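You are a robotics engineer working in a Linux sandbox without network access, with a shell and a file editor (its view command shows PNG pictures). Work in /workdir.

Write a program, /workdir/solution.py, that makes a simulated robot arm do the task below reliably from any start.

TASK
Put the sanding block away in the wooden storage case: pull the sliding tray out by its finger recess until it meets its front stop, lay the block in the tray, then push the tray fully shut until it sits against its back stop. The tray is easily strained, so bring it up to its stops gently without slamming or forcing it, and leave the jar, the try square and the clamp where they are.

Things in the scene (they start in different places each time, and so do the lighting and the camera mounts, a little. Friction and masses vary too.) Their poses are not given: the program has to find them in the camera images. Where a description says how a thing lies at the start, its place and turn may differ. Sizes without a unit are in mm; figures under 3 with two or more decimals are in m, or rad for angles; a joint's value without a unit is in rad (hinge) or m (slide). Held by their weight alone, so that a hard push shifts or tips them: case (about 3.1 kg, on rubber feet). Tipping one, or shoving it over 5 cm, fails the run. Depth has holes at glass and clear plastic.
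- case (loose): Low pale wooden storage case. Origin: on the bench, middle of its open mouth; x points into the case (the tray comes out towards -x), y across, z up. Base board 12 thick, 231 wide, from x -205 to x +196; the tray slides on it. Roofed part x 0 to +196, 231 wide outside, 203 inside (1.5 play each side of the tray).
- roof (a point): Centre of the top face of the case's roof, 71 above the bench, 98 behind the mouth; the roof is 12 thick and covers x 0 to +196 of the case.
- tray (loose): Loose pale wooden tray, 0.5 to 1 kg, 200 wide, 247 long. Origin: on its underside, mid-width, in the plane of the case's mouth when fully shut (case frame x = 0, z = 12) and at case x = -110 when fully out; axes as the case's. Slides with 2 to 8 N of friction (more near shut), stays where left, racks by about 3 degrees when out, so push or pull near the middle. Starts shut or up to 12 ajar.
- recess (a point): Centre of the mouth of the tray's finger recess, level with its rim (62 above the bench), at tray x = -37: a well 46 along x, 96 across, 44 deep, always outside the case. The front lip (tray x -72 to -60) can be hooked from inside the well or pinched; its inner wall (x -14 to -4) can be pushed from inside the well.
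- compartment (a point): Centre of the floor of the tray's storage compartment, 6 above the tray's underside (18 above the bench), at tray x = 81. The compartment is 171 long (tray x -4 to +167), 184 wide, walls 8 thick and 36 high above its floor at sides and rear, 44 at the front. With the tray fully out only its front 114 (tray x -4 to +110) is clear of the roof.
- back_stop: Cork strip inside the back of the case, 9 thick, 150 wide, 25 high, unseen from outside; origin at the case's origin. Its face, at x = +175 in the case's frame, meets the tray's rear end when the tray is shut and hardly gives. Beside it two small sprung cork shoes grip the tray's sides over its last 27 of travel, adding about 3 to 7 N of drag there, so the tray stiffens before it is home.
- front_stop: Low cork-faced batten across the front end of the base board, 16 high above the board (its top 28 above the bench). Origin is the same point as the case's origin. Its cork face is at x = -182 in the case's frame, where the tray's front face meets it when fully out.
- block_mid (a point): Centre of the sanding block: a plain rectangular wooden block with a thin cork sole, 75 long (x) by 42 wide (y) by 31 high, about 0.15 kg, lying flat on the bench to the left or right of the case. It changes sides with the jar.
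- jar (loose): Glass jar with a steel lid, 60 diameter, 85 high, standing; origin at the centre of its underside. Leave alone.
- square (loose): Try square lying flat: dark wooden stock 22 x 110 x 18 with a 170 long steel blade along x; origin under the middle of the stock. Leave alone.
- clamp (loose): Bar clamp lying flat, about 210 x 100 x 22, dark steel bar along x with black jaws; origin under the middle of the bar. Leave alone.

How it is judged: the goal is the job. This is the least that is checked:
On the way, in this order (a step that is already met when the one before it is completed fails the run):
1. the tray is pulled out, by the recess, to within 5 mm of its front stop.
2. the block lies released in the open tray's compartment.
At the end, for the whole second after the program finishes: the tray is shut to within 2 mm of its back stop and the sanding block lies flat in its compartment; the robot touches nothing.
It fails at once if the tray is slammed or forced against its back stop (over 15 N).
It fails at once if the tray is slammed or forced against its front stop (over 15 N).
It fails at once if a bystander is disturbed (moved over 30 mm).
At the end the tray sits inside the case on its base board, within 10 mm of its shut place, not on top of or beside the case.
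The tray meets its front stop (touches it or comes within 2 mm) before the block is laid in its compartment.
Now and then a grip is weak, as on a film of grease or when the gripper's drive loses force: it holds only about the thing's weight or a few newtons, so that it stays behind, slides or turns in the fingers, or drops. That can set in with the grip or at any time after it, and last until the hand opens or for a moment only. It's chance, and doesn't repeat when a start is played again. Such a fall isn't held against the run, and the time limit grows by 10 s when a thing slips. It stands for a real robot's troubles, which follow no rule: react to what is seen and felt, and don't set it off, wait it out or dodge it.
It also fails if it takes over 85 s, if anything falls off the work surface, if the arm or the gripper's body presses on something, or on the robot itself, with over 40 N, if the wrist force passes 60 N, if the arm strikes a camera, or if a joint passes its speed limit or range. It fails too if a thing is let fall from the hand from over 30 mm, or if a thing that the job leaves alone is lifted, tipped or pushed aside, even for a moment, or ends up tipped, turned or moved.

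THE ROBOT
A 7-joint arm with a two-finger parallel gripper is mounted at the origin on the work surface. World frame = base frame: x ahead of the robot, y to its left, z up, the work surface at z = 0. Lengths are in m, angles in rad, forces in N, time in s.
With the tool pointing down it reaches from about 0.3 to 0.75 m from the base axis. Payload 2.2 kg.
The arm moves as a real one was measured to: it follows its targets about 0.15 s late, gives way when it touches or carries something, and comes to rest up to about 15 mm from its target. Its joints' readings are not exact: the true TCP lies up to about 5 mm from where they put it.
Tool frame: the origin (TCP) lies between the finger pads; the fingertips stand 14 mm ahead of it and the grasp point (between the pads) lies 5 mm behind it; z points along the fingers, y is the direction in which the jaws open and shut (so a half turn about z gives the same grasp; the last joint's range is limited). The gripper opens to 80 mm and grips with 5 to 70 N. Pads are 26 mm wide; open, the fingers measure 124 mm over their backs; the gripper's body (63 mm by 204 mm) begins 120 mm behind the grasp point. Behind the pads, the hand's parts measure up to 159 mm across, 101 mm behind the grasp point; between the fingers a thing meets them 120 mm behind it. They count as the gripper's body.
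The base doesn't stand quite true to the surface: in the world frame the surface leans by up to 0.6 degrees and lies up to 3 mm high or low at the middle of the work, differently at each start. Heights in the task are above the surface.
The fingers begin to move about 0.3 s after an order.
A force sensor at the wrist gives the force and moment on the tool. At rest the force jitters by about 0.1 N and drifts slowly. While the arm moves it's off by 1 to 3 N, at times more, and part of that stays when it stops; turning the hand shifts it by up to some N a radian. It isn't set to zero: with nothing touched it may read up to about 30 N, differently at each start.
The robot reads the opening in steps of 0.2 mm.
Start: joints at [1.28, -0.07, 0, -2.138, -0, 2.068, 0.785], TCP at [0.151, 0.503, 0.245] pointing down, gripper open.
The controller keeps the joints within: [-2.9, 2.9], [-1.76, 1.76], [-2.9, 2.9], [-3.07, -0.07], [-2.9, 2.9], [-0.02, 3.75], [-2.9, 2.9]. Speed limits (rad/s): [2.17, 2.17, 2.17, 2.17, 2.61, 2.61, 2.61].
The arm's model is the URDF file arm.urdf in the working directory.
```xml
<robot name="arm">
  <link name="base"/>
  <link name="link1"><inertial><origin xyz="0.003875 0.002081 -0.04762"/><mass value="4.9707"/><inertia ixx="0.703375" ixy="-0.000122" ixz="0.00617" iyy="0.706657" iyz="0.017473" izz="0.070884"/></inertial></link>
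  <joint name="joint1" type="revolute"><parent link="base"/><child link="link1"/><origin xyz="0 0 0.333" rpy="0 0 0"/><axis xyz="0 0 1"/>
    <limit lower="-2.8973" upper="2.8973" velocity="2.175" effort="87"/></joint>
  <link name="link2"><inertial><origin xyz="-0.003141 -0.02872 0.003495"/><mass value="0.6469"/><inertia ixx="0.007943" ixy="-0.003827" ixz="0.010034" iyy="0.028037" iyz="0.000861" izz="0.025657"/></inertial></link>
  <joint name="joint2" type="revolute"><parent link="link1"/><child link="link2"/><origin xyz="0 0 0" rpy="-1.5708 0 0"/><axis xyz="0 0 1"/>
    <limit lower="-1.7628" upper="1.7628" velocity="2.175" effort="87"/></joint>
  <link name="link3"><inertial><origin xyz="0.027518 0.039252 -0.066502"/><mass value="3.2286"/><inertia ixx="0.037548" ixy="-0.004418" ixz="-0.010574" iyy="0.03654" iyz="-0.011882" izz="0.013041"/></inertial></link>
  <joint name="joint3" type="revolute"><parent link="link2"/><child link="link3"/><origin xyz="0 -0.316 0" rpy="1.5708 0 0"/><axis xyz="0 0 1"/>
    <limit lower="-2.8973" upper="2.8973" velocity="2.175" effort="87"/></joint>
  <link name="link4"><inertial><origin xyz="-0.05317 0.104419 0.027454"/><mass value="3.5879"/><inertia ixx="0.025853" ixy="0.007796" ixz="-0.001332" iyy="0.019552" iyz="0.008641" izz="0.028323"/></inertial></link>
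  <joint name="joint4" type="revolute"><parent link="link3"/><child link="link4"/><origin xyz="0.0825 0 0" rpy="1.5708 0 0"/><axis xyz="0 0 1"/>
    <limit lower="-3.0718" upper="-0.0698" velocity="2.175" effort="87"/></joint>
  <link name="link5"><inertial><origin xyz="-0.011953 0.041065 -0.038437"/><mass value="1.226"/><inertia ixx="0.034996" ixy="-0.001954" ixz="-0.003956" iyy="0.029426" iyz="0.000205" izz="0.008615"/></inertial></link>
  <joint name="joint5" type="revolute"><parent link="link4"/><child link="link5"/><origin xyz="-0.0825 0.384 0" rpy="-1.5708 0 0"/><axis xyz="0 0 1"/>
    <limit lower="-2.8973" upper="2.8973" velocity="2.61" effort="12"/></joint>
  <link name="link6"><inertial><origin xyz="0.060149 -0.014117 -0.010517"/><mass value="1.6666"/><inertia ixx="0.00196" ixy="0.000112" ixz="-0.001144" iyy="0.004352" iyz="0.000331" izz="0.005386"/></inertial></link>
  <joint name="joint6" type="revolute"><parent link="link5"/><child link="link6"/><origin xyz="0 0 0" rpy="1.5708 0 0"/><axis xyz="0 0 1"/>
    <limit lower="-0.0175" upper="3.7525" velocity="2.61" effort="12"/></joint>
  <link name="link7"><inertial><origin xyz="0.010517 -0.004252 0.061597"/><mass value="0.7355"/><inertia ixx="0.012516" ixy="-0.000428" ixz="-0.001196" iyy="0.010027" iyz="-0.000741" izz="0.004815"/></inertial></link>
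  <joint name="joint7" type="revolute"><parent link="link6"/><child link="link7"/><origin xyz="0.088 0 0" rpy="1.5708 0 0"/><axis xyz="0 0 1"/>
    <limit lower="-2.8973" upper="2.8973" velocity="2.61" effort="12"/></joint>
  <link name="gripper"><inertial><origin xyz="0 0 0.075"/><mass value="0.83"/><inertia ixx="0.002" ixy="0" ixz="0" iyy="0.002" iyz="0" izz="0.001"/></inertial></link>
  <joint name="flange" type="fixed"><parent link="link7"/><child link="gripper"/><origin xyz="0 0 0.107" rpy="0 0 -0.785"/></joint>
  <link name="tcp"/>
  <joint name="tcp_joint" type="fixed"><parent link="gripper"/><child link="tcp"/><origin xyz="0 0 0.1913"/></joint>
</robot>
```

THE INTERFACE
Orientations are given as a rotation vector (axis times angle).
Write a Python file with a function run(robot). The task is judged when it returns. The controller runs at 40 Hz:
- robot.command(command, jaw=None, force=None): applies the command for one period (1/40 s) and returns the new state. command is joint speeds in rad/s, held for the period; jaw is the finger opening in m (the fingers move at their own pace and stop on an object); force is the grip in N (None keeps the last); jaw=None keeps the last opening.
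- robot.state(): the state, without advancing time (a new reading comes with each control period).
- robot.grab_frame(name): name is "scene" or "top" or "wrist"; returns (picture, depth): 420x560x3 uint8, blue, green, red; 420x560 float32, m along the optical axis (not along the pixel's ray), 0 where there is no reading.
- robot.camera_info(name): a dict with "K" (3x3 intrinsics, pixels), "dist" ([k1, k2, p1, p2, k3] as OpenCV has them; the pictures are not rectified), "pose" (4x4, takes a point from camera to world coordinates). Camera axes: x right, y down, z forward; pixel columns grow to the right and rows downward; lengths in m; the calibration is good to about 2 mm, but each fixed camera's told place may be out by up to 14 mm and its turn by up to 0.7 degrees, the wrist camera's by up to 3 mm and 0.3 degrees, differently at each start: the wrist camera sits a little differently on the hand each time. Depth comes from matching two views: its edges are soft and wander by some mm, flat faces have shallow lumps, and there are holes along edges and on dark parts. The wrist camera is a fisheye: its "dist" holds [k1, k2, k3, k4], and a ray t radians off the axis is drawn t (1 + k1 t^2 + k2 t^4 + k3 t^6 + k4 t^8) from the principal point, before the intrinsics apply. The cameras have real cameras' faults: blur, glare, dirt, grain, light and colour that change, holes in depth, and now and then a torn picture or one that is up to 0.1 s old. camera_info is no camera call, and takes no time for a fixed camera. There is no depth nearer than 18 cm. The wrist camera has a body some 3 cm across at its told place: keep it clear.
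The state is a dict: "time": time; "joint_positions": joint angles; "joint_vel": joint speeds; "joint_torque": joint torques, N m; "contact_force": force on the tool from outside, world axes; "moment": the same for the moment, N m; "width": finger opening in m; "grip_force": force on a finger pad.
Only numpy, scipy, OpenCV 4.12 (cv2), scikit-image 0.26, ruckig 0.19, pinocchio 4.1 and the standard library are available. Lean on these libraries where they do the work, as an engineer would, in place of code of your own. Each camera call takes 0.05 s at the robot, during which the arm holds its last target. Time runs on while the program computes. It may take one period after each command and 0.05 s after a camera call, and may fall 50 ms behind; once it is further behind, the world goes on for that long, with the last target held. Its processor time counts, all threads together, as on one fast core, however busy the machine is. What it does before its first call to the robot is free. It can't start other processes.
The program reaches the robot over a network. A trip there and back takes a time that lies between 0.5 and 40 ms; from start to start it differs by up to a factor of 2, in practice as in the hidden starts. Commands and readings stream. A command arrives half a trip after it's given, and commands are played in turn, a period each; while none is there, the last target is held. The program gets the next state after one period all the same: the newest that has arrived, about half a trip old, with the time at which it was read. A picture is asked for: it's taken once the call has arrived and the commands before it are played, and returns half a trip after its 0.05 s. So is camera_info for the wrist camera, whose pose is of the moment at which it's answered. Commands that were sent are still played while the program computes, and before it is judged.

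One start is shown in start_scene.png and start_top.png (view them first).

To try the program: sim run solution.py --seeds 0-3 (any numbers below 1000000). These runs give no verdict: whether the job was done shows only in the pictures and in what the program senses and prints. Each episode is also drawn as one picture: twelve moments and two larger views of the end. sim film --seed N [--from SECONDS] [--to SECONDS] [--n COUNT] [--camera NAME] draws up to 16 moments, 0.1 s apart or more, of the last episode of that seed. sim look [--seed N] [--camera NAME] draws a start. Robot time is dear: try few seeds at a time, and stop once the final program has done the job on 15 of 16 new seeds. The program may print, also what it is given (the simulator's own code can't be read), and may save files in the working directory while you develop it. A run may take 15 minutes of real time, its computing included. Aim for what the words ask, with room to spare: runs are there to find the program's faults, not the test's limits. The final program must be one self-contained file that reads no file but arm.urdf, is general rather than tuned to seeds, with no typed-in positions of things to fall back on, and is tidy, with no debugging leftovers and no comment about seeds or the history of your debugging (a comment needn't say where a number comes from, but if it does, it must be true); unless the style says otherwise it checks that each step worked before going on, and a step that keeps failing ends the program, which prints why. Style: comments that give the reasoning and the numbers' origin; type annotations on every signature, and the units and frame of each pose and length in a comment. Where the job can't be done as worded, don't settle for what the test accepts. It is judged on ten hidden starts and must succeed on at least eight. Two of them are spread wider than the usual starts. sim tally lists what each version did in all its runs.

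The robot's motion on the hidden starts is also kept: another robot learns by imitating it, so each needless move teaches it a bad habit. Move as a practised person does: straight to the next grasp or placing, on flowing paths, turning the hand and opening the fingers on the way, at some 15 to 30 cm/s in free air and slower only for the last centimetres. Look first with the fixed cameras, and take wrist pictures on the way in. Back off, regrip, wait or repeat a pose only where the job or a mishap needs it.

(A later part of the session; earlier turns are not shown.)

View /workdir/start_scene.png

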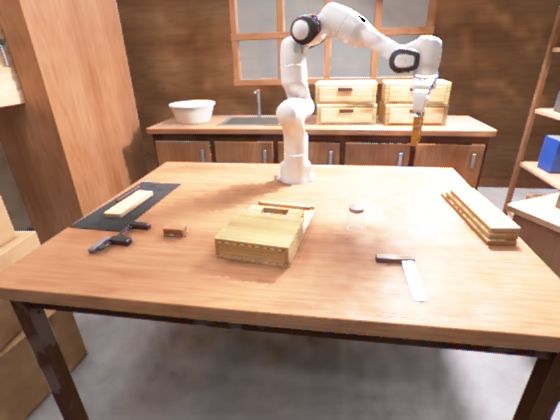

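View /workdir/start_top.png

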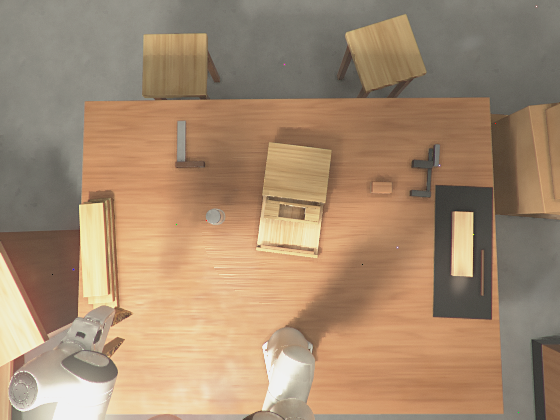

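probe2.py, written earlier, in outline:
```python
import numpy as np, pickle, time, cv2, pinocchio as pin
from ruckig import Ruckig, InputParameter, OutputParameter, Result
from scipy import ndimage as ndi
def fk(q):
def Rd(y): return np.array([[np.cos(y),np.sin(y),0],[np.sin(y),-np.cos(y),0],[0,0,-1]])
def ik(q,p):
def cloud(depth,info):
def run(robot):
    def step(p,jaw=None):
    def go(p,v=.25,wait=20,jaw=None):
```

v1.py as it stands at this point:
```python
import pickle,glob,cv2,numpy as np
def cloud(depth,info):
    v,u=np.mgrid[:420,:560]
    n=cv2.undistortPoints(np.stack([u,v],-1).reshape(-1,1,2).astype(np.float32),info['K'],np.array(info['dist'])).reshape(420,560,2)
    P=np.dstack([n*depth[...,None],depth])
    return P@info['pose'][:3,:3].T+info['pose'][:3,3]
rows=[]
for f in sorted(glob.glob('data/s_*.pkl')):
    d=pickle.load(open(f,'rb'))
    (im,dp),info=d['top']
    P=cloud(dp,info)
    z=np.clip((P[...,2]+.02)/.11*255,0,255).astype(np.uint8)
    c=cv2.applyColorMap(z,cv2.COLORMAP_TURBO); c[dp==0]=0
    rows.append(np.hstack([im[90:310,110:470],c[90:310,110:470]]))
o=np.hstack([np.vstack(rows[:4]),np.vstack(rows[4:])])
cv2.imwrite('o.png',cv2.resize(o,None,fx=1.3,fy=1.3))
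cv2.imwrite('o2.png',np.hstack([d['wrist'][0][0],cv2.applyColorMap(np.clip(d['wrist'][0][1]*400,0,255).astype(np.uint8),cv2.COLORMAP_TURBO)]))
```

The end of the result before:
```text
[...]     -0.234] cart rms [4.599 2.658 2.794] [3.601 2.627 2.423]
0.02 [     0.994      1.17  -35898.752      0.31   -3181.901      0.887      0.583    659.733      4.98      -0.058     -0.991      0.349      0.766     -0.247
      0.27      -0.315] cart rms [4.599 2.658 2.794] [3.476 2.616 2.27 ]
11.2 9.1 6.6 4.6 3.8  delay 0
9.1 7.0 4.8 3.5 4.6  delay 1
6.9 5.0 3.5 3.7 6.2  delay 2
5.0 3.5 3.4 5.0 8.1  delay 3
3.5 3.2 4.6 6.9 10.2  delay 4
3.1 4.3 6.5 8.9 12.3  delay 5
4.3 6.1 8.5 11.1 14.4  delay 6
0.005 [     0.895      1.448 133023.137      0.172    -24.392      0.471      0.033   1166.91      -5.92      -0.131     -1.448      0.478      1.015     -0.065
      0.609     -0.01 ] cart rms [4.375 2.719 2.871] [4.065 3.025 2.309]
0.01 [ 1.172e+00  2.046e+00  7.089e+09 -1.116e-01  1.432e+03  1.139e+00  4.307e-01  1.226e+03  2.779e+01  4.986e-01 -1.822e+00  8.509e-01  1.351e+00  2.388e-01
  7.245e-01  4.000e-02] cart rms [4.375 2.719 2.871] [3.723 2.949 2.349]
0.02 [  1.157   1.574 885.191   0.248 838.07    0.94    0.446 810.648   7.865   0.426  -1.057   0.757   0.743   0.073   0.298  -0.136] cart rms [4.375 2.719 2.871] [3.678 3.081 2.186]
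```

```bash
cd /workdir; cat > solution.py <<'E'
"""Put the sanding block away in the sliding tray of the storage case.

The top camera gives rough places and wrist pictures on the way in refine them.
The tray is hooked and pushed from inside its recess, so no grip can slip on it,
and both of its stops are found by feel.

Units: m, rad, s, N. A "place" is [x, y, yaw] in the world frame. A "height" is
measured up from the bench, a "z" is a world coordinate.
"""
from collections import deque
from dataclasses import dataclass
from typing import Any, Callable

import cv2
import numpy as np
import pinocchio as pin
from ruckig import ControlInterface, InputParameter, OutputParameter, Ruckig
from scipy import ndimage

Array = np.ndarray
Box = tuple[float, float, float, float, float]  # x0, x1, half width, middle y, top height; m

DT = 1 / 40  # s, control period

# Shapes from the task sheet, in m, as boxes seen from above. Case frame:
BASE_BOARD: Box = (-0.205, 0.196, 0.1155, 0.0, 0.012)
BATTEN: Box = (-0.205, -0.182, 0.1155, 0.0, 0.028)
ROOF: Box = (0.0, 0.196, 0.1155, 0.0, 0.071)
# Tray frame:
TRAY_BODY: Box = (-0.072, 0.175, 0.100, 0.0, 0.054)
TRAY_FRONT: Box = (-0.072, -0.004, 0.100, 0.0, 0.062)
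COMPARTMENT: Box = (-0.004, 0.167, 0.092, 0.0, 0.018)
WELL: Box = (-0.060, -0.014, 0.048, 0.0, 0.018)
WELL_X = -0.037   # m, tray frame: middle of the recess
LAY_X = 0.053     # m, tray frame: middle of the 114 mm that come clear of the roof
STROKE = 0.110    # m, from the back stop to the front stop
BLOCK_LENGTH, BLOCK_WIDTH, BLOCK_HEIGHT = 0.075, 0.042, 0.031  # m

# The hand, in m.
TIP = 0.014         # fingertips ahead of the TCP
PAD_HALF = 0.013    # half the pads' width
HOOK_JAW = 0.030    # two spread fingers hold the tray square, and fit the 96 mm well
RELEASE_JAW = 0.058
GRIP = 30.0         # N, some twenty times the block's weight

# TCP heights above the bench, in m.
HOOK_HEIGHT = 0.032 + TIP     # tips 30 mm down the well, 14 mm off its floor
GRASP_RISE = 0.008 + TIP      # tips 8 mm above the block's sole
CLEAR_HEIGHT = ROOF[4] + 0.012 + TIP   # empty fingers pass over the case
CARRY_HEIGHT = ROOF[4] + 0.022 + GRASP_RISE  # so does a block that has sagged a little
LOOK_HEIGHT = 0.15            # the wrist camera sees the recess and the roof's edges
SEARCH_HEIGHT = 0.25          # it sees some 50 by 40 cm of bench

# Speeds, in m/s.
FAST, LOWER, SLIDE, CREEP = 0.28, 0.12, 0.09, 0.010

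TRIES = 3


class Failure(Exception):
    """A step that cannot be completed; the message says why."""


# ---------------------------------------------------------------- geometry

def wrap(angle: float, period: float = 2 * np.pi) -> float:
    """The angle (rad) brought to within half a period of zero."""
    return (angle + period / 2) % period - period / 2


def turn(yaw: float) -> Array:
    """The 2x2 rotation by yaw (rad)."""
    return np.array([[np.cos(yaw), -np.sin(yaw)], [np.sin(yaw), np.cos(yaw)]])


def to_world(place: Array, xy: Array) -> Array:
    """Points (..., 2), m, from the frame at place to the world frame."""
    return xy @ turn(place[2]).T + place[:2]


def to_local(place: Array, xy: Array) -> Array:
    """Points (..., 2), m, from the world frame to the frame at place."""
    return (xy - place[:2]) @ turn(place[2])


def ahead(place: Array, distance: float) -> Array:
    """The place that lies distance (m) along this one's x axis."""
    return np.r_[to_world(place, np.array([distance, 0.0])), place[2]]


def lattice(x0: float, x1: float, y0: float, y1: float, step: float) -> Array:
    """A grid of points (nx, ny, 2), m, in the frame of its bounds."""
    return np.stack(np.meshgrid(np.arange(x0, x1, step), np.arange(y0, y1, step), indexing="ij"), -1)


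def inside(box: Box, xy: Array, margin: float = 0.0) -> Array:
    """Which points (m, the box's frame) lie over the box grown by margin (m)."""
    x, y = xy[..., 0], xy[..., 1]
    return (x > box[0] - margin) & (x < box[1] + margin) & (abs(y - box[3]) < box[2] + margin)


@dataclass
class Case:
    """Where the case and its tray are."""
    body: Array   # place of the case's origin
    tray: Array   # place of the tray's origin
    bench: float  # m, world z of the bench under the recess

    def out(self) -> float:
        """How far the tray is pulled out, m."""
        return -float(to_local(self.body, self.tray[:2])[0])

    def heights(self, xy: Array, margin: float = 0.0) -> Array:
        """Height (m) of the case's upper surface at world points, walls thickened by margin (m)."""
        body, tray = to_local(self.body, xy), to_local(self.tray, xy)
        height = np.zeros(xy.shape[:-1])
        for box, points, grow in ((BASE_BOARD, body, margin), (BATTEN, body, margin),
                                  (TRAY_BODY, tray, margin), (TRAY_FRONT, tray, margin),
                                  (COMPARTMENT, tray, -margin), (WELL, tray, -margin),
                                  (ROOF, body, margin)):
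            height[inside(box, points, grow)] = box[4]
        return height


@dataclass
class Block:
    """The sanding block as one picture shows it."""
    place: Array  # its middle, x along its length
    top: float    # m, height of the middle of its upper face
    width: float  # m, across, seen from above
    tilt: float   # rad, of its upper face
    bench: float  # m, world z of the bench under it


# -------------------------------------------------------------- perception

class View:
    """One colour and depth picture, with heights taken from the bench plane seen in it."""

    def __init__(self, frame: tuple[Array, Array], lens: dict[str, Any], pose: Array, noise: float) -> None:
        """pose: 4x4, camera to world, m. noise: scatter of the depth on flat faces, m."""
        self.colour, self.depth = frame
        self.matrix, self.dist, self.pose = np.asarray(lens["K"]), np.asarray(lens["dist"]), pose
        self.noise = noise
        self.plane = np.zeros(3)  # bench z = plane . [x, y, 1], world frame
        # The bench is sampled around the spot at which the camera looks.
        span = 0.45 if pose[2, 3] > 0.6 else 0.30
        centre = pose[:2, 3] - pose[:2, 2] * pose[2, 3] / pose[2, 2]
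        grid = (lattice(-span, span, -span, span, span / 30) + centre).reshape(-1, 2)
        xy, z = self.probe(grid, 0.0)
        near = abs(z) < 0.05
        if near.sum() < 100:
            raise Failure("the camera does not see the bench")
        rows, z = np.c_[xy[near], np.ones(near.sum())], z[near]
        # Everything stands on the bench, so the fit starts from the low points.
        level = abs(z - np.percentile(z, 20)) < 0.004 + 3 * noise
        for _ in range(4):
            self.plane = np.linalg.lstsq(rows[level], z[level], rcond=None)[0]
            level = abs(rows @ self.plane - z) < 3 * noise
        self.bench_warmth = float(np.median(self.warmth(grid[near][level], 0.0)))

    def bench(self, xy: Array) -> Array:
        """World z (m) of the bench under world points (m)."""
        return xy @ self.plane[:2] + self.plane[2]

    def _project(self, xy: Array, height: float) -> tuple[Array, Array, Array, Array, Array]:
        """Row, column, in-picture flag, world ray (m) and optical depth (m) of world points at a height."""
        ray = np.concatenate([xy, self.bench(xy)[..., None] + height], -1) - self.pose[:3, 3]
        seen = ray @ self.pose[:3, :3]
        depth = np.maximum(seen[..., 2], 1e-3)
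        x, y = seen[..., 0] / depth, seen[..., 1] / depth
        r2 = x * x + y * y + 1e-12
        if len(self.dist) == 4:
            angle = np.arctan(np.sqrt(r2))
            scale = angle * np.polyval([*self.dist[::-1], 1.0], angle * angle) / np.sqrt(r2)
        else:  # the tangential terms come to less than a pixel
            scale = np.polyval([self.dist[4], self.dist[1], self.dist[0], 1.0], np.minimum(r2, 1.5))
        col = np.rint(self.matrix[0, 0] * x * scale + self.matrix[0, 2]).astype(int)
        row = np.rint(self.matrix[1, 1] * y * scale + self.matrix[1, 2]).astype(int)
        shown = (col >= 0) & (col < self.depth.shape[1]) & (row >= 0) & (row < self.depth.shape[0])
        return row * shown, col * shown, shown, ray, depth

    def probe(self, xy: Array, height: float) -> tuple[Array, Array]:
        """What the sight lines through world points (m) at a height (m) hit.

        Returns world xy and height, m; NaN where there is no reading.
        """
        row, col, shown, ray, depth = self._project(xy, height)
        reading = self.depth[row, col]
        hit = self.pose[:3, 3] + ray * np.where(shown & (reading > 0), reading / depth, np.nan)[..., None]
        return hit[..., :2], hit[..., 2] - self.bench(hit[..., :2])

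    def warmth(self, xy: Array, height: float) -> Array:
        """Red over blue at world points (m) at a height (m): high on wood, low on steel and plastic."""
        row, col = self._project(xy, height)[:2]
        colour = self.colour[row, col].astype(float)
        return (colour[..., 2] - colour[..., 0]) / (colour[..., 2] + colour[..., 0] + 20)


def outline(box: Box, hole: bool = False, spacing: float = 0.005) -> tuple[Array, Array]:
    """Points (m, the box's frame) along its edges, and the directions in which the face falls away."""
    x0, x1, half, mid, _ = box
    xs = np.arange(x0 + 0.006, x1 - 0.005, spacing)
    ys = np.arange(mid - half + 0.006, mid + half - 0.005, spacing)
    sides = [(np.c_[xs, np.full(len(xs), mid + s * half)], (0, s)) for s in (-1, 1)]
    sides += [(np.c_[np.full(len(ys), x), ys], (s, 0)) for x, s in ((x0, -1), (x1, 1))]
    normals = np.vstack([np.tile(normal, (len(points), 1)) for points, normal in sides])
    return np.vstack([points for points, _ in sides]), normals * (-1.0 if hole else 1.0)


def fit_face(view: View, guess: Array, edges: tuple[Array, Array], height: float,
             reaches: tuple[float, ...]) -> Array | None:
    """The place of a level face at a height (m), from where the depth falls away along its edges.

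    Each pass searches its reach (m) to both sides of the expected edges. None if they don't fit.
    """
    points, normals = edges
    place = guess.copy()
    for reach in reaches:
        steps = np.linspace(-reach, reach, 25)
        across = to_world(place, points[:, None] + steps[:, None] * normals[:, None])
        rise = view.probe(across, height)[1] - height
        on, off = abs(rise) < 0.005, rise <= -0.005  # anything higher hides the edge
        # Holes gather on the edge itself, so it lies midway between the two counts.
        shift = (on.sum(1) - off.sum(1)) * (steps[1] - steps[0]) / 2
        clear = on[:, :3].any(1) & off[:, -3:].any(1) & ((on | off).mean(1) > 0.6)
        rows = np.c_[normals, points[:, 0] * normals[:, 1] - points[:, 1] * normals[:, 0]][clear]
        shift = shift[clear]
        if min(abs(rows[:, 0]).sum(), abs(rows[:, 1]).sum()) < 5:
            return None
        weight = np.ones(len(shift))
        for _ in range(4):
            step = np.linalg.lstsq(rows * weight[:, None], shift * weight, rcond=None)[0]
            miss = rows @ step - shift
            weight = 1 / np.sqrt(1 + (miss / (reach / 3)) ** 2)
        place = np.r_[to_world(place, step[:2]), place[2] + step[2]]
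    return place if np.percentile(abs(miss), 75) < 0.003 else None


def survey_case(view: View) -> Case | None:
    """The case anywhere within reach, by matching its relief against the top camera's."""
    step = 0.005
    grid = lattice(0.05, 1.15, -0.65, 0.65, step)
    relief = np.clip(np.nan_to_num(view.probe(grid, 0.06)[1]), 0.0, ROOF[4]).astype(np.float32)
    patch = lattice(-0.25, 0.251, -0.25, 0.251, step)
    best, body = 0.0, np.zeros(3)
    for yaw in np.radians(np.arange(-75, 76, 3)):  # the mouth faces the robot, more or less
        origin = np.array([0.0, 0.0, yaw])
        model = Case(origin, ahead(origin, -0.006), 0.0).heights(patch).astype(np.float32)
        _, score, _, (col, row) = cv2.minMaxLoc(cv2.matchTemplate(relief, model, cv2.TM_CCOEFF_NORMED))
        if score > best:
            best, body = score, np.r_[grid[row, col] - patch[0, 0], yaw]
    return Case(body, ahead(body, -0.006), float(view.bench(body[:2]))) if best > 0.6 else None


def measure_case(view: View, guess: Case, need_roof: bool = True) -> Case | None:
    """The case and its tray from a wrist picture; the guess may be 35 mm out."""
    body = fit_face(view, guess.body, outline(ROOF), ROOF[4], (0.04, 0.012, 0.006)) if need_roof else guess.body
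    if body is None:
        return None
    # The tray has one freedom: slide the top of its front along the case until the heights agree.
    face = lattice(-0.080, 0.004, -0.09, 0.09, 0.004)[:, ::3].reshape(-1, 2)
    expected = np.where(inside(TRAY_FRONT, face) & ~inside(WELL, face), 1.0, -1.0)
    outs = np.arange(-0.004, STROKE + 0.008, 0.003)
    rise = view.probe(to_world(body, face - outs[:, None, None] * [1.0, 0.0]), TRAY_FRONT[4])[1] - TRAY_FRONT[4]
    agreement = (abs(rise) < 0.005) @ expected - (rise <= -0.005) @ expected
    edges = tuple(np.vstack(pair) for pair in zip(outline(TRAY_FRONT), outline(WELL, hole=True)))
    tray = fit_face(view, ahead(body, -outs[np.argmax(agreement)]), edges, TRAY_FRONT[4], (0.008, 0.006))
    return None if tray is None else Case(body, tray, float(view.bench(ahead(tray, WELL_X)[:2])))


def find_block(view: View, case: Case, centre: Array, span: float) -> Block | None:
    """The most block-like wooden lump within span (m) of centre (world xy, m), on or off the case."""
    step = max(0.002, span / 150)
    grid = lattice(-span, span, -span, span, step) + centre
    xy, height = view.probe(grid, BLOCK_HEIGHT)
    # 19 mm leaves out the try square; the clamp and the jar's lid are not wood-coloured.
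    lump = (height - case.heights(xy, 0.002 + 3 * view.noise) > 0.019) & (height < 0.125)
    lump &= ndimage.uniform_filter(view.warmth(grid, BLOCK_HEIGHT), 3) > 0.55 * view.bench_warmth
    labels, _ = ndimage.label(ndimage.binary_opening(ndimage.binary_closing(lump), np.ones((3, 3))))
    best, block = 0.035, None
    for index, window in enumerate(ndimage.find_objects(labels), 1):
        member = (labels[window] == index) & lump[window]
        if member.sum() * step ** 2 < 0.0007:
            continue
        points, tops = xy[window][member], height[window][member]
        middle, size, degrees = cv2.minAreaRect(points.astype(np.float32))
        misfit = abs(max(size) - BLOCK_LENGTH) + abs(min(size) - BLOCK_WIDTH)
        if misfit < best:
            place = np.array([*middle, np.radians(degrees + 90 * (size[1] > size[0]))])
            local = to_local(place, points)
            core = (abs(local) < 0.3 * np.array([max(size), min(size)])).all(1)
            face = np.linalg.lstsq(np.c_[local[core], np.ones(core.sum())], tops[core], rcond=None)[0]
            best, block = misfit, Block(place, face[2], min(size), np.arctan(np.hypot(*face[:2])),
                                        float(view.bench(place[:2])))
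    return block


def measure_block(view: View, case: Case, centre: Array, span: float) -> Block | None:
    """The block from a wrist picture, with its edges fitted if it lies level."""
    block = find_block(view, case, centre, span)
    if block is not None and block.tilt < 0.1:
        face = (-BLOCK_LENGTH / 2, BLOCK_LENGTH / 2, BLOCK_WIDTH / 2, 0.0, block.top)
        place = fit_face(view, block.place, outline(face, spacing=0.003), block.top, (0.009, 0.006))
        if place is not None:
            block.place = place
    return block


def choose_grasp(view: View, block: Block) -> tuple[float, float]:
    """Shift along the block (m) and finger opening (m) that keep the fingers off its neighbours."""
    xy, height = view.probe(lattice(-0.09, 0.09, -0.09, 0.09, 0.003) + block.place[:2], block.top)
    local = to_local(block.place, xy)
    above_tips = height - (block.top - BLOCK_HEIGHT + GRASP_RISE - TIP)
    itself = (abs(local) < [BLOCK_LENGTH / 2 + 0.009, BLOCK_WIDTH / 2 + 0.009]).all(-1)
    near = (above_tips > 0) & (height < 0.1) & ~itself
    # A finger is a wedge, 40 mm thick at 120 mm from its tip; 5 mm are added for the tip itself.
    along, across = local[near][:, 0], abs(local[near][:, 1]) - 0.005 - above_tips[near] / 3
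    options = [(shift, jaw) for jaw in (0.066, 0.060, 0.054) for shift in (0.0, 0.008, -0.008, 0.016, -0.016)]

    def room(option: tuple[float, float]) -> float:
        """Gap (m) between fingers and neighbours, a few stray points aside; 8 mm is ample."""
        gaps = np.maximum(abs(along - option[0]) - PAD_HALF, across - option[1] / 2)
        return 0.008 if len(gaps) < 4 else min(0.008, float(np.partition(gaps, 3)[3]))

    return max(options, key=room)


def lies_in_tray(block: Block, case: Case) -> bool:
    """Whether the block lies flat on the compartment's floor."""
    return bool(inside(COMPARTMENT, to_local(case.tray, block.place[:2]), -0.012)
                and abs(block.top - COMPARTMENT[4] - BLOCK_HEIGHT) < 0.005 and block.tilt < 0.12)


# ------------------------------------------------------------------ motion

class Profile:
    """A jerk-limited reference whose goal may change at any moment."""

    def __init__(self, start: Array, acceleration: list[float]) -> None:
        """start in m or rad per axis; acceleration limits in the same units per s^2."""
        count = len(start)
        self.planner, self.given, self.result = Ruckig(count, DT), InputParameter(count), OutputParameter(count)
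        self.given.max_acceleration = acceleration
        self.given.max_jerk = [7 * limit for limit in acceleration]
        self.given.current_position = list(start)
        self.goto(start, np.ones(count))

    @property
    def now(self) -> Array:
        """The present reference, m or rad per axis."""
        return np.array(self.given.current_position)

    def goto(self, goal: Array, speed: Array) -> None:
        """Come to rest at goal, no faster than speed per axis."""
        self.goal = np.array(goal, float)
        self.given.control_interface = ControlInterface.Position
        self.given.target_position, self.given.max_velocity = list(goal), list(speed)
        self.given.target_velocity = [0.0] * len(goal)

    def cruise(self, velocity: Array) -> None:
        """Take up a velocity per axis."""
        self.given.control_interface = ControlInterface.Velocity
        self.given.target_velocity = list(velocity)

    def halt(self) -> None:
        """Stop dead; for slow moves that have met something."""
        self.given.current_velocity = self.given.current_acceleration = [0.0] * len(self.goal)
        self.goto(self.now, np.ones(len(self.goal)))

    def advance(self) -> None:
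        """Move on by one period."""
        self.planner.update(self.given, self.result)
        self.result.pass_to_input(self.given)


class Arm:
    """The downward-pointing hand. Level and vertical moves run independently, so they overlap into arcs."""

    LAG = 6        # periods: the arm follows 0.15 s late
    TRIM_RATE = 3.0  # 1/s, about as fast as that lag allows without ringing
    DRIVEN = [0, 1, 3, 4, 5, 6]  # joint 3 stays put, which keeps the elbow up

    def __init__(self, robot: Any) -> None:
        self.robot = robot
        self.model = pin.buildModelFromUrdf("arm.urdf")
        self.data, self.frame = self.model.createData(), self.model.getFrameId("tcp")
        self.forces: deque[Array] = deque(maxlen=3)
        self._read(robot.state())
        self.joints = np.array(self.state["joint_positions"])  # rad, the controller's targets
        self.level = Profile(self.place, [0.9, 0.9, 5.0])  # world x, y (m) and yaw (rad)
        self.lift = Profile(np.array([self.z]), [0.9])     # world z, m
        self.past = deque([np.r_[self.place, self.z]] * self.LAG, maxlen=self.LAG)
        self.trim = np.zeros(6)     # m and rad, world axes: makes up for friction and sag
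        self.yielding = np.zeros(3)  # world direction in which contact is expected, not to be trimmed away
        self.jaw: float | None = None  # m
        self.wrist_lens = robot.camera_info("wrist")
        self.wrist_mount = np.linalg.inv(self.tcp) @ self.wrist_lens["pose"]  # camera to tool frame, m

    def _forward(self, joints: Array) -> Array:
        """The TCP's 4x4 world pose (m) at the joint angles (rad)."""
        pin.framesForwardKinematics(self.model, self.data, joints)
        return self.data.oMf[self.frame].homogeneous

    def _read(self, state: dict[str, Any]) -> None:
        """Take in a reading: TCP place, TCP world z (m) and the smoothed force (N, world axes)."""
        self.state, self.time, self.width = state, state["time"], state["width"]
        self.tcp = self._forward(np.asarray(state["joint_positions"]))
        self.place = np.r_[self.tcp[:2, 3], np.arctan2(self.tcp[1, 0], self.tcp[0, 0])]
        self.z = self.tcp[2, 3]
        self.forces.append(np.asarray(state["contact_force"]))
        self.force = np.mean(self.forces, axis=0)

    @staticmethod
    def _error(reference: Array, pose: Array) -> Array:
        """From a 4x4 world pose to the upright hand at [x, y, yaw, z]: m and rad, world axes."""
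        upright = pin.rpy.rpyToMatrix(np.pi, 0.0, reference[2])
        return np.r_[reference[[0, 1, 3]] - pose[:3, 3], pin.log3(upright @ pose[:3, :3].T)]

    def tick(self) -> None:
        """Run one control period."""
        self.level.advance()
        self.lift.advance()
        reference = np.r_[self.level.now, self.lift.now]
        miss = self._error(self.past[0], self.tcp)
        miss[:3] -= self.yielding * (self.yielding @ miss[:3])
        # At speed the lag's own uncertainty would swamp the error, so the trim slows down.
        speed = np.linalg.norm((self.past[1] - self.past[0]) * [1, 1, 0.15, 1]) / DT
        self.trim += self.TRIM_RATE / (1 + (speed / 0.15) ** 2) * DT * miss
        self.trim = np.clip(self.trim, *np.outer([-1, 1], [0.02] * 3 + [0.08] * 3))
        self.past.append(reference)
        joints = self.joints.copy()
        for _ in range(2):
            error = self._error(reference, self._forward(joints)) + self.trim
            jacobian = pin.computeFrameJacobian(self.model, self.data, joints, self.frame,
                                                pin.LOCAL_WORLD_ALIGNED)[:, self.DRIVEN]
            joints[self.DRIVEN] += np.linalg.solve(jacobian.T @ jacobian + 1e-4 * np.eye(6), jacobian.T @ error)
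        joints = np.clip(joints, self.model.lowerPositionLimit + 0.04, self.model.upperPositionLimit - 0.04)
        speeds = (joints - self.joints) / DT
        speeds /= max(1.0, np.max(abs(speeds) / (0.8 * self.model.velocityLimit)))
        self.joints += speeds * DT
        self._read(self.robot.command(speeds, jaw=self.jaw, force=GRIP))

    def until(self, done: Callable[[], bool], timeout: float = 6.0) -> bool:
        """Keep moving until done() holds; False if timeout (s) passes first."""
        end = self.time + timeout
        while not done():
            if self.time > end:
                return False
            self.tick()
        return True

    def over(self, place: Array, speed: float = FAST) -> None:
        """Head for a place in a straight line, at up to speed (m/s)."""
        way = abs(place[:2] - self.level.now[:2]) + 1e-6
        self.level.goto(place, np.r_[speed * np.maximum(way / np.linalg.norm(way), 0.35), 1.5])

    def to_z(self, z: float, speed: float = FAST) -> None:
        """Head for a world z (m) at up to speed (m/s)."""
        self.lift.goto(np.array([z]), np.array([speed]))

    def distance(self) -> float:
        """How far the hand is from its level goal, m; a turn counts as it moves a point 40 mm out."""
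        miss = self.level.goal - self.place
        return float(np.linalg.norm([miss[0], miss[1], 0.04 * wrap(miss[2])]))

    def look_wrist(self) -> View:
        """A wrist picture, posed by the joint readings on either side of it."""
        before = self.state
        frame = self.robot.grab_frame("wrist")
        self._read(self.robot.state())
        joints = (np.asarray(before["joint_positions"]) + self.state["joint_positions"]) / 2
        # The target was held during the call, and the lagging arm has caught up by as much.
        self.past.extend([self.past[-1]] * round((self.time - before["time"]) / DT))
        return View(frame, self.wrist_lens, self._forward(joints) @ self.wrist_mount, 0.001)

    def look_top(self) -> View:
        """A picture from the fixed camera above the bench."""
        lens = self.robot.camera_info("top")
        return View(self.robot.grab_frame("top"), lens, np.asarray(lens["pose"]), 0.003)


# -------------------------------------------------------------------- task

class Job:
    """The steps of the task and what is known about the scene."""

    def __init__(self, robot: Any) -> None:
        self.arm = Arm(robot)
        for _ in range(TRIES):
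            view = self.arm.look_top()
            case = survey_case(view)
            block = case and find_block(view, case, case.body[:2], 0.55)
            if block:
                break
        else:
            raise Failure("the top camera does not show the case and the block")
        self.case, self.block = case, block

    def z(self, height: float) -> float:
        """World z (m) of a height (m) above the bench."""
        return self.case.bench + height

    def see_case(self, need_roof: bool = True) -> None:
        """Update the case from the wrist camera; a torn picture is taken again."""
        for _ in range(TRIES + 2):
            case = measure_case(self.arm.look_wrist(), self.case, need_roof)
            if case is not None:
                self.case = case
                return
            self.arm.tick()
        raise Failure("the wrist camera cannot make out the case")

    def lower(self, mouth: float, bottom: float, tolerance: float) -> bool:
        """Go down to world z bottom (m), passing z mouth (m) only once within tolerance (m) of the goal.

        False if the hand lands on something first.
        """
        arm = self.arm
        arm.to_z(mouth, LOWER)
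        arm.until(lambda: arm.distance() < tolerance, 3.0)
        arm.to_z(bottom, LOWER)
        free = arm.force[2]
        # 6 N is twice what motion alone does to the reading.
        arm.until(lambda: arm.z < bottom + 0.003 or arm.force[2] - free > 6.0, 2.5)
        if arm.z < bottom + 0.003:
            return True
        arm.lift.halt()
        arm.to_z(arm.z)
        return arm.z < bottom + 0.008

    def approach_case(self) -> None:
        """Swing in from the start, and measure the case on the way down."""
        arm, rough = self.arm, self.case
        arm.jaw = HOOK_JAW
        arm.over(ahead(rough.tray, WELL_X))
        arm.until(lambda: arm.distance() < 0.25)
        arm.to_z(self.z(CLEAR_HEIGHT + 0.02), 0.09)
        arm.until(lambda: arm.distance() < 0.008)
        self.see_case()
        # The top camera is out by much the same at the block as at the case.
        self.block.place[:2] += self.case.body[:2] - rough.body[:2]

    def enter_recess(self) -> None:
        """Put the fingers down the middle of the well."""
        arm = self.arm
        arm.jaw = HOOK_JAW
        for _ in range(TRIES):
            arm.over(np.r_[ahead(self.case.tray, WELL_X)[:2], self.case.body[2]], 0.2)
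            arm.until(lambda: arm.distance() < 0.03 and arm.width < 0.05)
            if self.lower(self.z(TRAY_FRONT[4] + 0.008 + TIP), self.z(HOOK_HEIGHT), 0.005):
                return
            arm.to_z(self.z(LOOK_HEIGHT))
            arm.until(lambda: arm.z > self.z(LOOK_HEIGHT) - 0.005)
            self.see_case(need_roof=self.case.out() < STROKE / 2)
        raise Failure("the fingers do not go into the recess")

    def slide_tray(self, sign: int) -> bool:
        """Push (sign +1) or pull (-1) the tray from inside the well; True if it is felt to meet its stop."""
        arm, case = self.arm, self.case
        axis = sign * turn(case.body[2])[:, 0]
        # TCP's place when the pads' edge has brought the well's wall to the end of the stroke.
        end = ahead(case.body, WELL[1] - PAD_HALF if sign > 0 else WELL[0] + PAD_HALF - STROKE)
        arm.yielding = np.r_[axis, 0.0]
        free = arm.force[:2] @ axis
        track: list[tuple[float, float]] = []  # way left (m), resistance (N)
        drag, met = 0.0, False
        deadline = arm.time + 12.0
        while arm.time < deadline:
            left, resistance = (end[:2] - arm.place[:2]) @ axis, free - arm.force[:2] @ axis
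            track.append((left, resistance))
            # Sliding drag is the resistance of a moment ago, for as long as the tray keeps moving.
            moving = len(track) <= 12 or track[-9][0] - left > 0.4 * CREEP * 8 * DT
            if (moving or left > 0.008) and len(track) > 12:
                drag = float(np.median([force for _, force in track[-12:-4]]))
            # The stop takes only what exceeds the drag: 3.5 N is clear of the noise and far below 15 N.
            if left < 0.008 and resistance - drag > (7.0 if moving else 3.5):
                met = True
                break
            if resistance > 24.0 or left < -0.012:  # friction and shoes come to 15 N at most
                break
            # Gentle until the wall is taken up, then brisk, and creeping for the last millimetres.
            travelled = track[0][0] - left
            speed = min(0.035 if travelled < 0.008 else SLIDE, max(CREEP, 2.2 * (left - 0.007)))
            arm.level.cruise(np.r_[speed * axis, 0.0])
            arm.tick()
        arm.level.halt()
        # Ease off towards the middle of the well, so that the fingers rise without touching it.
        stop = arm.place[:2] @ axis
        arm.over(np.r_[arm.level.now[:2] - axis * (arm.level.now[:2] @ axis - stop + 0.008), case.body[2]], LOWER)
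        arm.until(lambda: arm.place[:2] @ axis < stop - 0.001, 0.6)
        arm.yielding = np.zeros(3)
        return met

    def open_tray(self) -> None:
        """Pull the tray to its front stop and check, on the way out of the well, that it is there."""
        arm = self.arm
        for _ in range(TRIES):
            self.enter_recess()
            met = self.slide_tray(-1)
            arm.to_z(self.z(LOOK_HEIGHT))
            arm.until(lambda: arm.z > self.z(CLEAR_HEIGHT - 0.012))
            self.see_case(need_roof=False)
            if met and self.case.out() > STROKE - 0.005:
                return
        raise Failure(f"the tray stays {1000 * (STROKE - self.case.out()):.0f} mm short of its front stop")

    def grasp_place(self, shift: float = 0.0) -> Array:
        """The hand's place on the block, shift (m) along it, with the jaws across it."""
        place = ahead(self.block.place, shift)
        yaw = self.case.body[2] + wrap(place[2] - self.case.body[2], np.pi)
        # Pointing down, joint 7 stands at 0.785 + bearing - yaw, and ends at 2.9 rad.
        if 0.785 + np.arctan2(place[1], place[0]) - yaw > 2.75:
            yaw += np.pi
        return np.r_[place[:2], yaw]

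    def see_block(self, span: float) -> View | None:
        """Update the block from the wrist camera, looking within span (m) of where it was."""
        for _ in range(2):
            view = self.arm.look_wrist()
            block = measure_block(view, self.case, self.block.place[:2], span)
            if block is not None:
                self.block = block
                return view
            self.arm.tick()
        return None

    def search_block(self) -> None:
        """Find a block that has got away: from above where the hand is, then with the top camera."""
        arm = self.arm
        arm.jaw = 0.08
        arm.over(arm.place)
        arm.to_z(self.z(SEARCH_HEIGHT))
        arm.until(lambda: arm.z > self.z(SEARCH_HEIGHT) - 0.01 and arm.width > 0.075)
        self.block.place[:2] = arm.place[:2]
        if self.see_block(0.25):
            return
        arm.over(ahead(self.case.body, -0.2))  # out of the top camera's way
        arm.until(lambda: arm.distance() < 0.01)
        block = find_block(arm.look_top(), self.case, self.case.body[:2], 0.55)
        if block is None:
            raise Failure("the block is lost")
        self.block = block

    def holding(self) -> bool:
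        """Whether there is something as wide as the block between the fingers."""
        return abs(self.arm.width - BLOCK_WIDTH) < 0.008

    def pick_block(self) -> bool:
        """Arc over to the block, measure it on the way down, and grip it."""
        arm = self.arm
        arm.jaw = 0.066
        arm.over(self.grasp_place())
        arm.until(lambda: arm.distance() < 0.07)
        arm.to_z(self.z(max(CLEAR_HEIGHT, self.block.top + 0.045)), LOWER)
        arm.until(lambda: arm.distance() < 0.008)
        view = self.see_block(0.09)
        if view is None:
            return False
        block = self.block
        support = float(self.case.heights(block.place[None, :2])[0])
        if block.tilt < 0.1 and block.width < BLOCK_WIDTH and block.top - support > BLOCK_WIDTH - 0.004:
            raise Failure("the block has fallen on its side or end, and cannot be laid flat from above")
        shift, arm.jaw = choose_grasp(view, block)
        arm.over(self.grasp_place(shift), LOWER)
        top = block.bench + block.top
        if not self.lower(top + 0.008 + TIP, top - BLOCK_HEIGHT + GRASP_RISE, 0.004):
            return False
        arm.jaw = 0.0
        arm.until(lambda: arm.state["grip_force"] > GRIP / 2 or arm.width < BLOCK_WIDTH + 0.001, 1.5)
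        arm.until(lambda: arm.state["grip_force"] > GRIP / 2, 0.15)
        self.block_in_hand = to_local(arm.place, block.place[:2])[0]  # m, along the tool's x axis
        return self.holding()

    def set_down(self, place: Array, floor: float) -> bool:
        """Carry the block to a place and lower it until a floor (height, m) takes its weight.

        False if it is lost on the way or lands on something well above the floor.
        """
        arm = self.arm
        rest = self.z(floor + GRASP_RISE)
        arm.to_z(self.z(CARRY_HEIGHT))
        # The arc begins once the block is above the clamp; it is above the case before it gets far.
        arm.until(lambda: arm.z > self.z(0.030 + GRASP_RISE) or not self.holding())
        if self.holding():
            arm.over(place, 0.25)
        arm.until(lambda: arm.distance() < 0.02 or not self.holding())
        if not self.holding():
            return False
        if self.lower(self.z(ROOF[4] + 0.008 + GRASP_RISE), rest + 0.008, 0.008):
            free = arm.force[2]
            arm.to_z(rest - 0.012, 0.03)
            arm.until(lambda: arm.force[2] - free > 3.0 or arm.z < rest - 0.005, 1.5)
            arm.lift.halt()
            arm.to_z(arm.z)
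        return self.holding() and arm.z < rest + 0.028

    def release(self) -> None:
        """Let go, and rise until the fingers clear the tray."""
        arm = self.arm
        arm.jaw = RELEASE_JAW
        arm.until(lambda: arm.width > BLOCK_WIDTH + 0.006, 1.5)
        arm.to_z(self.z(CLEAR_HEIGHT + 0.01))
        arm.until(lambda: arm.z > self.z(CLEAR_HEIGHT - 0.012))

    def stow_block(self) -> None:
        """Lay the block lengthwise in the tray, where there is room for the fingers, and see that it lies flat."""
        arm = self.arm
        for _ in range(TRIES + 1):
            if self.pick_block():
                origin = arm.level.goal.copy()
                spot = ahead(self.case.tray, LAY_X)
                if origin[2] - spot[2] > 0.6 * np.pi:  # gripped the other way round
                    spot[2] += np.pi
                if self.set_down(ahead(spot, -self.block_in_hand), COMPARTMENT[4]):
                    self.release()
                    self.block.place = spot
                    if self.see_block(0.09) and lies_in_tray(self.block, self.case):
                        return
                elif self.holding():  # it has shifted in the fingers: back to the bench for a new grip
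                    self.set_down(origin, 0.0)
                    self.release()
            print("the block is not in the tray; looking for it")
            self.search_block()
            if lies_in_tray(self.block, self.case):
                return
        raise Failure("the block cannot be laid in the tray")

    def shut_tray(self) -> None:
        """Push the tray to its back stop and check, on the way out of the well, that it is there."""
        arm = self.arm
        for _ in range(TRIES):
            self.enter_recess()
            met = self.slide_tray(+1)
            arm.to_z(self.z(CLEAR_HEIGHT + 0.025))
            arm.until(lambda: arm.z > self.z(CLEAR_HEIGHT + 0.022))
            self.see_case()
            if met and self.case.out() < 0.002:
                return
        raise Failure(f"the tray stays {1000 * self.case.out():.0f} mm ajar")


def run(robot: Any) -> None:
    """Do the task, or print why it had to be given up."""
    try:
        job = Job(robot)
        job.approach_case()
        job.open_tray()
        job.stow_block()
        job.shut_tray()
        print("done: the block is in the tray and the tray is shut")
    except Failure as failure:
        print(f"stopped: {failure}")
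E
cat > t1.py <<'E'
from solution import *
import pickle,glob,time
from probe2 import fk
np.set_printoptions(precision=4,suppress=True,linewidth=160)
for f in sorted(glob.glob('data/s_*.pkl')):
    d=pickle.load(open(f,'rb'))
    for fr in (d['top'][0],d['top2']):
        t=time.process_time();i=d['top'][1];v=View(fr,i,i['pose'],.003);c=survey_case(v);t1=time.process_time();b=find_block(v,c,c.body[:2],.55)
        print(c.body,round(v.bench_warmth,2),b,round(t1-t,2),round(time.process_time()-t1,3))
for f in sorted(glob.glob('data/p_*.pkl')):
    d=pickle.load(open(f,'rb'));fr,i=d['top'];v=View(fr,i,i['pose'],.003);c=survey_case(v);b=find_block(v,c,c.body[:2],.55);print(c,b)
    for fr,i,*_ in d['fr']:
        t=time.process_time();v=View(fr,i,i['pose'],.001);c2=measure_case(v,c);t1=time.process_time();b2=measure_block(v,c2 or c,b.place[:2],.09)
        print('  ',c2,c2 and round(c2.out(),4),b2 and (b2.place,np.array([b2.top,b2.width,b2.tilt]),choose_grasp(v,b2)),round(t1-t,3),round(time.process_time()-t1,3))
E
python3 t1.py
```

```text
[ 0.52   -0.005   0.0524] 0.21 Block(place=array([ 0.4154, -0.2844,  1.8469]), top=np.float64(0.029534459824815867), width=0.0400141216814518, tilt=np.float64(0.09003192907312178), bench=0.0003060087445222342) 0.12 0.041
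[0.52 0.   0.  ] 0.21 Block(place=array([ 0.4135, -0.284 ,  1.5784]), top=np.float64(0.03113935548942727), width=0.044317878782749176, tilt=np.float64(0.2018958519768997), bench=0.00037869316212020207) 0.11 0.037
[ 0.57    0.07   -0.1571] 0.26 Block(place=array([ 0.5804, -0.2644,  2.0344]), top=np.float64(0.029986213213270798), width=0.04121130332350731, tilt=np.float64(0.10807606462925616), bench=0.0076795956290292055) 0.12 0.038
[ 0.57    0.07   -0.1571] 0.26 Block(place=array([ 0.5828, -0.2629,  2.1937]), top=np.float64(0.028513943132790962), width=0.04016580432653427, tilt=np.float64(0.09927118066099143), bench=0.007954436537244237) 0.11 0.04
[0.525  0.08   0.1571] 0.2 Block(place=array([0.3818, 0.3334, 2.4204]), top=np.float64(0.029584984606911204), width=0.04324142634868622, tilt=np.float64(0.08255260483753249), bench=-6.02877274901892e-05) 0.12 0.041
[0.525  0.075  0.2094] 0.2 Block(place=array([0.3814, 0.3336, 2.4747]), top=np.float64(0.031756603843198006), width=0.04032100364565849, tilt=np.float64(0.06565232629543175), bench=0.00010832472634998442) 0.13 0.04
[ 0.635  -0.055  -0.0524] 0.24 Block(place=array([ 0.5304, -0.474 ,  0.9622]), top=np.float64(0.030210875928666593), width=0.04580308496952057, tilt=np.float64(0.06581008785206045), bench=0.005690326659135066) 0.12 0.035
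[ 0.635  -0.055  -0.0524] 0.24 Block(place=array([ 0.5279, -0.4741,  0.9893]), top=np.float64(0.030096936318790835), width=0.04596136510372162, tilt=np.float64(0.1384387587072457), bench=0.005946766644609871) 0.13 0.037
[ 0.64   -0.035  -0.1047] 0.15 Block(place=array([ 0.5544, -0.3249,  0.6536]), top=np.float64(0.03150402120939929), width=0.05284338444471359, tilt=np.float64(0.07112492030089475), bench=-0.011335390004157928) 0.11 0.037
[ 0.64   -0.035  -0.1047] 0.15 Block(place=array([ 0.5565, -0.3207,  0.6113]), top=np.float64(0.031042158823933), width=0.050102025270462036, tilt=np.float64(0.07432357239266256), bench=-0.011363468463567086) 0.11 0.037
[ 0.605   0.105  -0.1571] 0.23 Block(place=array([0.5575, 0.3132, 1.3137]), top=np.float64(0.030997062416046595), width=0.039107099175453186, tilt=np.float64(0.10523015179736764), bench=-0.013983334680575108) 0.11 0.034
[ 0.605   0.105  -0.1571] 0.23 Block(place=array([0.5568, 0.3146, 1.3245]), top=np.float64(0.03338779563464713), width=0.03938256949186325, tilt=np.float64(0.08312571828025342), bench=-0.014038464456987918) 0.11 0.035
[ 0.61   -0.07   -0.0524] 0.26 Block(place=array([ 0.5471, -0.3963,  1.8926]), top=np.float64(0.02871408649062677), width=0.044587016105651855, tilt=np.float64(0.1478212857319591), bench=0.005441640535755626) 0.11 0.037
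[ 0.61   -0.065  -0.0524] 0.25 Block(place=array([ 0.5486, -0.3949,  1.9315]), top=np.float64(0.031025532362417393), width=0.03940563648939133, tilt=np.float64(0.008667423206518102), bench=0.005446349501339868) 0.11 0.039
[ 0.645  -0.015  -0.1047] 0.22 Block(place=array([0.438 , 0.3545, 0.8551]), top=np.float64(0.03168675800539129), width=0.04573619365692139, tilt=np.float64(0.11915498905740063), bench=0.001575239156960979) 0.11 0.036
[ 0.645  -0.015  -0.1047] 0.22 Block(place=array([0.4385, 0.3526, 1.0682]), top=np.float64(0.031174674414018454), width=0.04538187384605408, tilt=np.float64(0.06491671617422616), bench=0.0017095653853734325) 0.11 0.034
Case(body=array([0.525 , 0.08  , 0.1571]), tray=array([0.5191, 0.0791, 0.1571]), bench=-0.004230242772253575) Block(place=array([0.3818, 0.3334, 2.4204]), top=np.float64(0.029584984606911204), width=0.04324142634868622, tilt=np.float64(0.08255260483753249), bench=-6.02877274901892e-05)
   Case(body=array([0.5329, 0.0626, 0.197 ]), tray=array([0.5241, 0.061 , 0.2022]), bench=0.003412346764186708) 0.0089 (array([0.386 , 0.3111, 2.4612]), array([0.031 , 0.0443, 0.011 ]), (-0.016, 0.054)) 0.01 0.006
   Case(body=array([0.5333, 0.0624, 0.1991]), tray=array([0.5249, 0.0615, 0.2034]), bench=0.003578027896736835) 0.0085 (array([0.3855, 0.3107, 2.4749]), array([0.0309, 0.0438, 0.0078]), (0.0, 0.066)) 0.008 0.006
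   None None (array([0.3849, 0.3143, 2.4185]), array([0.0308, 0.0453, 0.0087]), (0.0, 0.066)) 0.003 0.006
   None None (array([0.3855, 0.3139, 2.453 ]), array([0.0308, 0.0461, 0.0046]), (0.0, 0.066)) 0.003 0.006
   None None (array([0.3851, 0.3144, 2.4131]), array([0.0312, 0.0474, 0.0148]), (-0.016, 0.066)) 0.003 0.006
   None None None 0.003 0.003
   None None (array([0.3919, 0.3127, 2.4472]), array([0.031 , 0.0477, 0.009 ]), (0.0, 0.066)) 0.003 0.006
Case(body=array([ 0.635 , -0.055 , -0.0524]), tray=array([ 0.629 , -0.0547, -0.0524]), bench=0.00862283817690937) Block(place=array([ 0.5304, -0.474 ,  0.9622]), top=np.float64(0.030210875928666593), width=0.04580308496952057, tilt=np.float64(0.06581008785206045), bench=0.005690326659135066)
   None None None 0.005 0.003
   Case(body=array([ 0.6285, -0.0567, -0.0209]), tray=array([ 0.6181, -0.0567, -0.0234]), bench=0.00794044526225486) 0.0104 None 0.009 0.003
   None None None 0.003 0.003
   None None None 0.003 0.003
   None None None 0.003 0.003
   None None (array([ 0.5286, -0.4779,  0.8794]), array([0.0307, 0.043 , 0.0051]), (0.0, 0.066)) 0.003 0.006
   None None None 0.003 0.003
```

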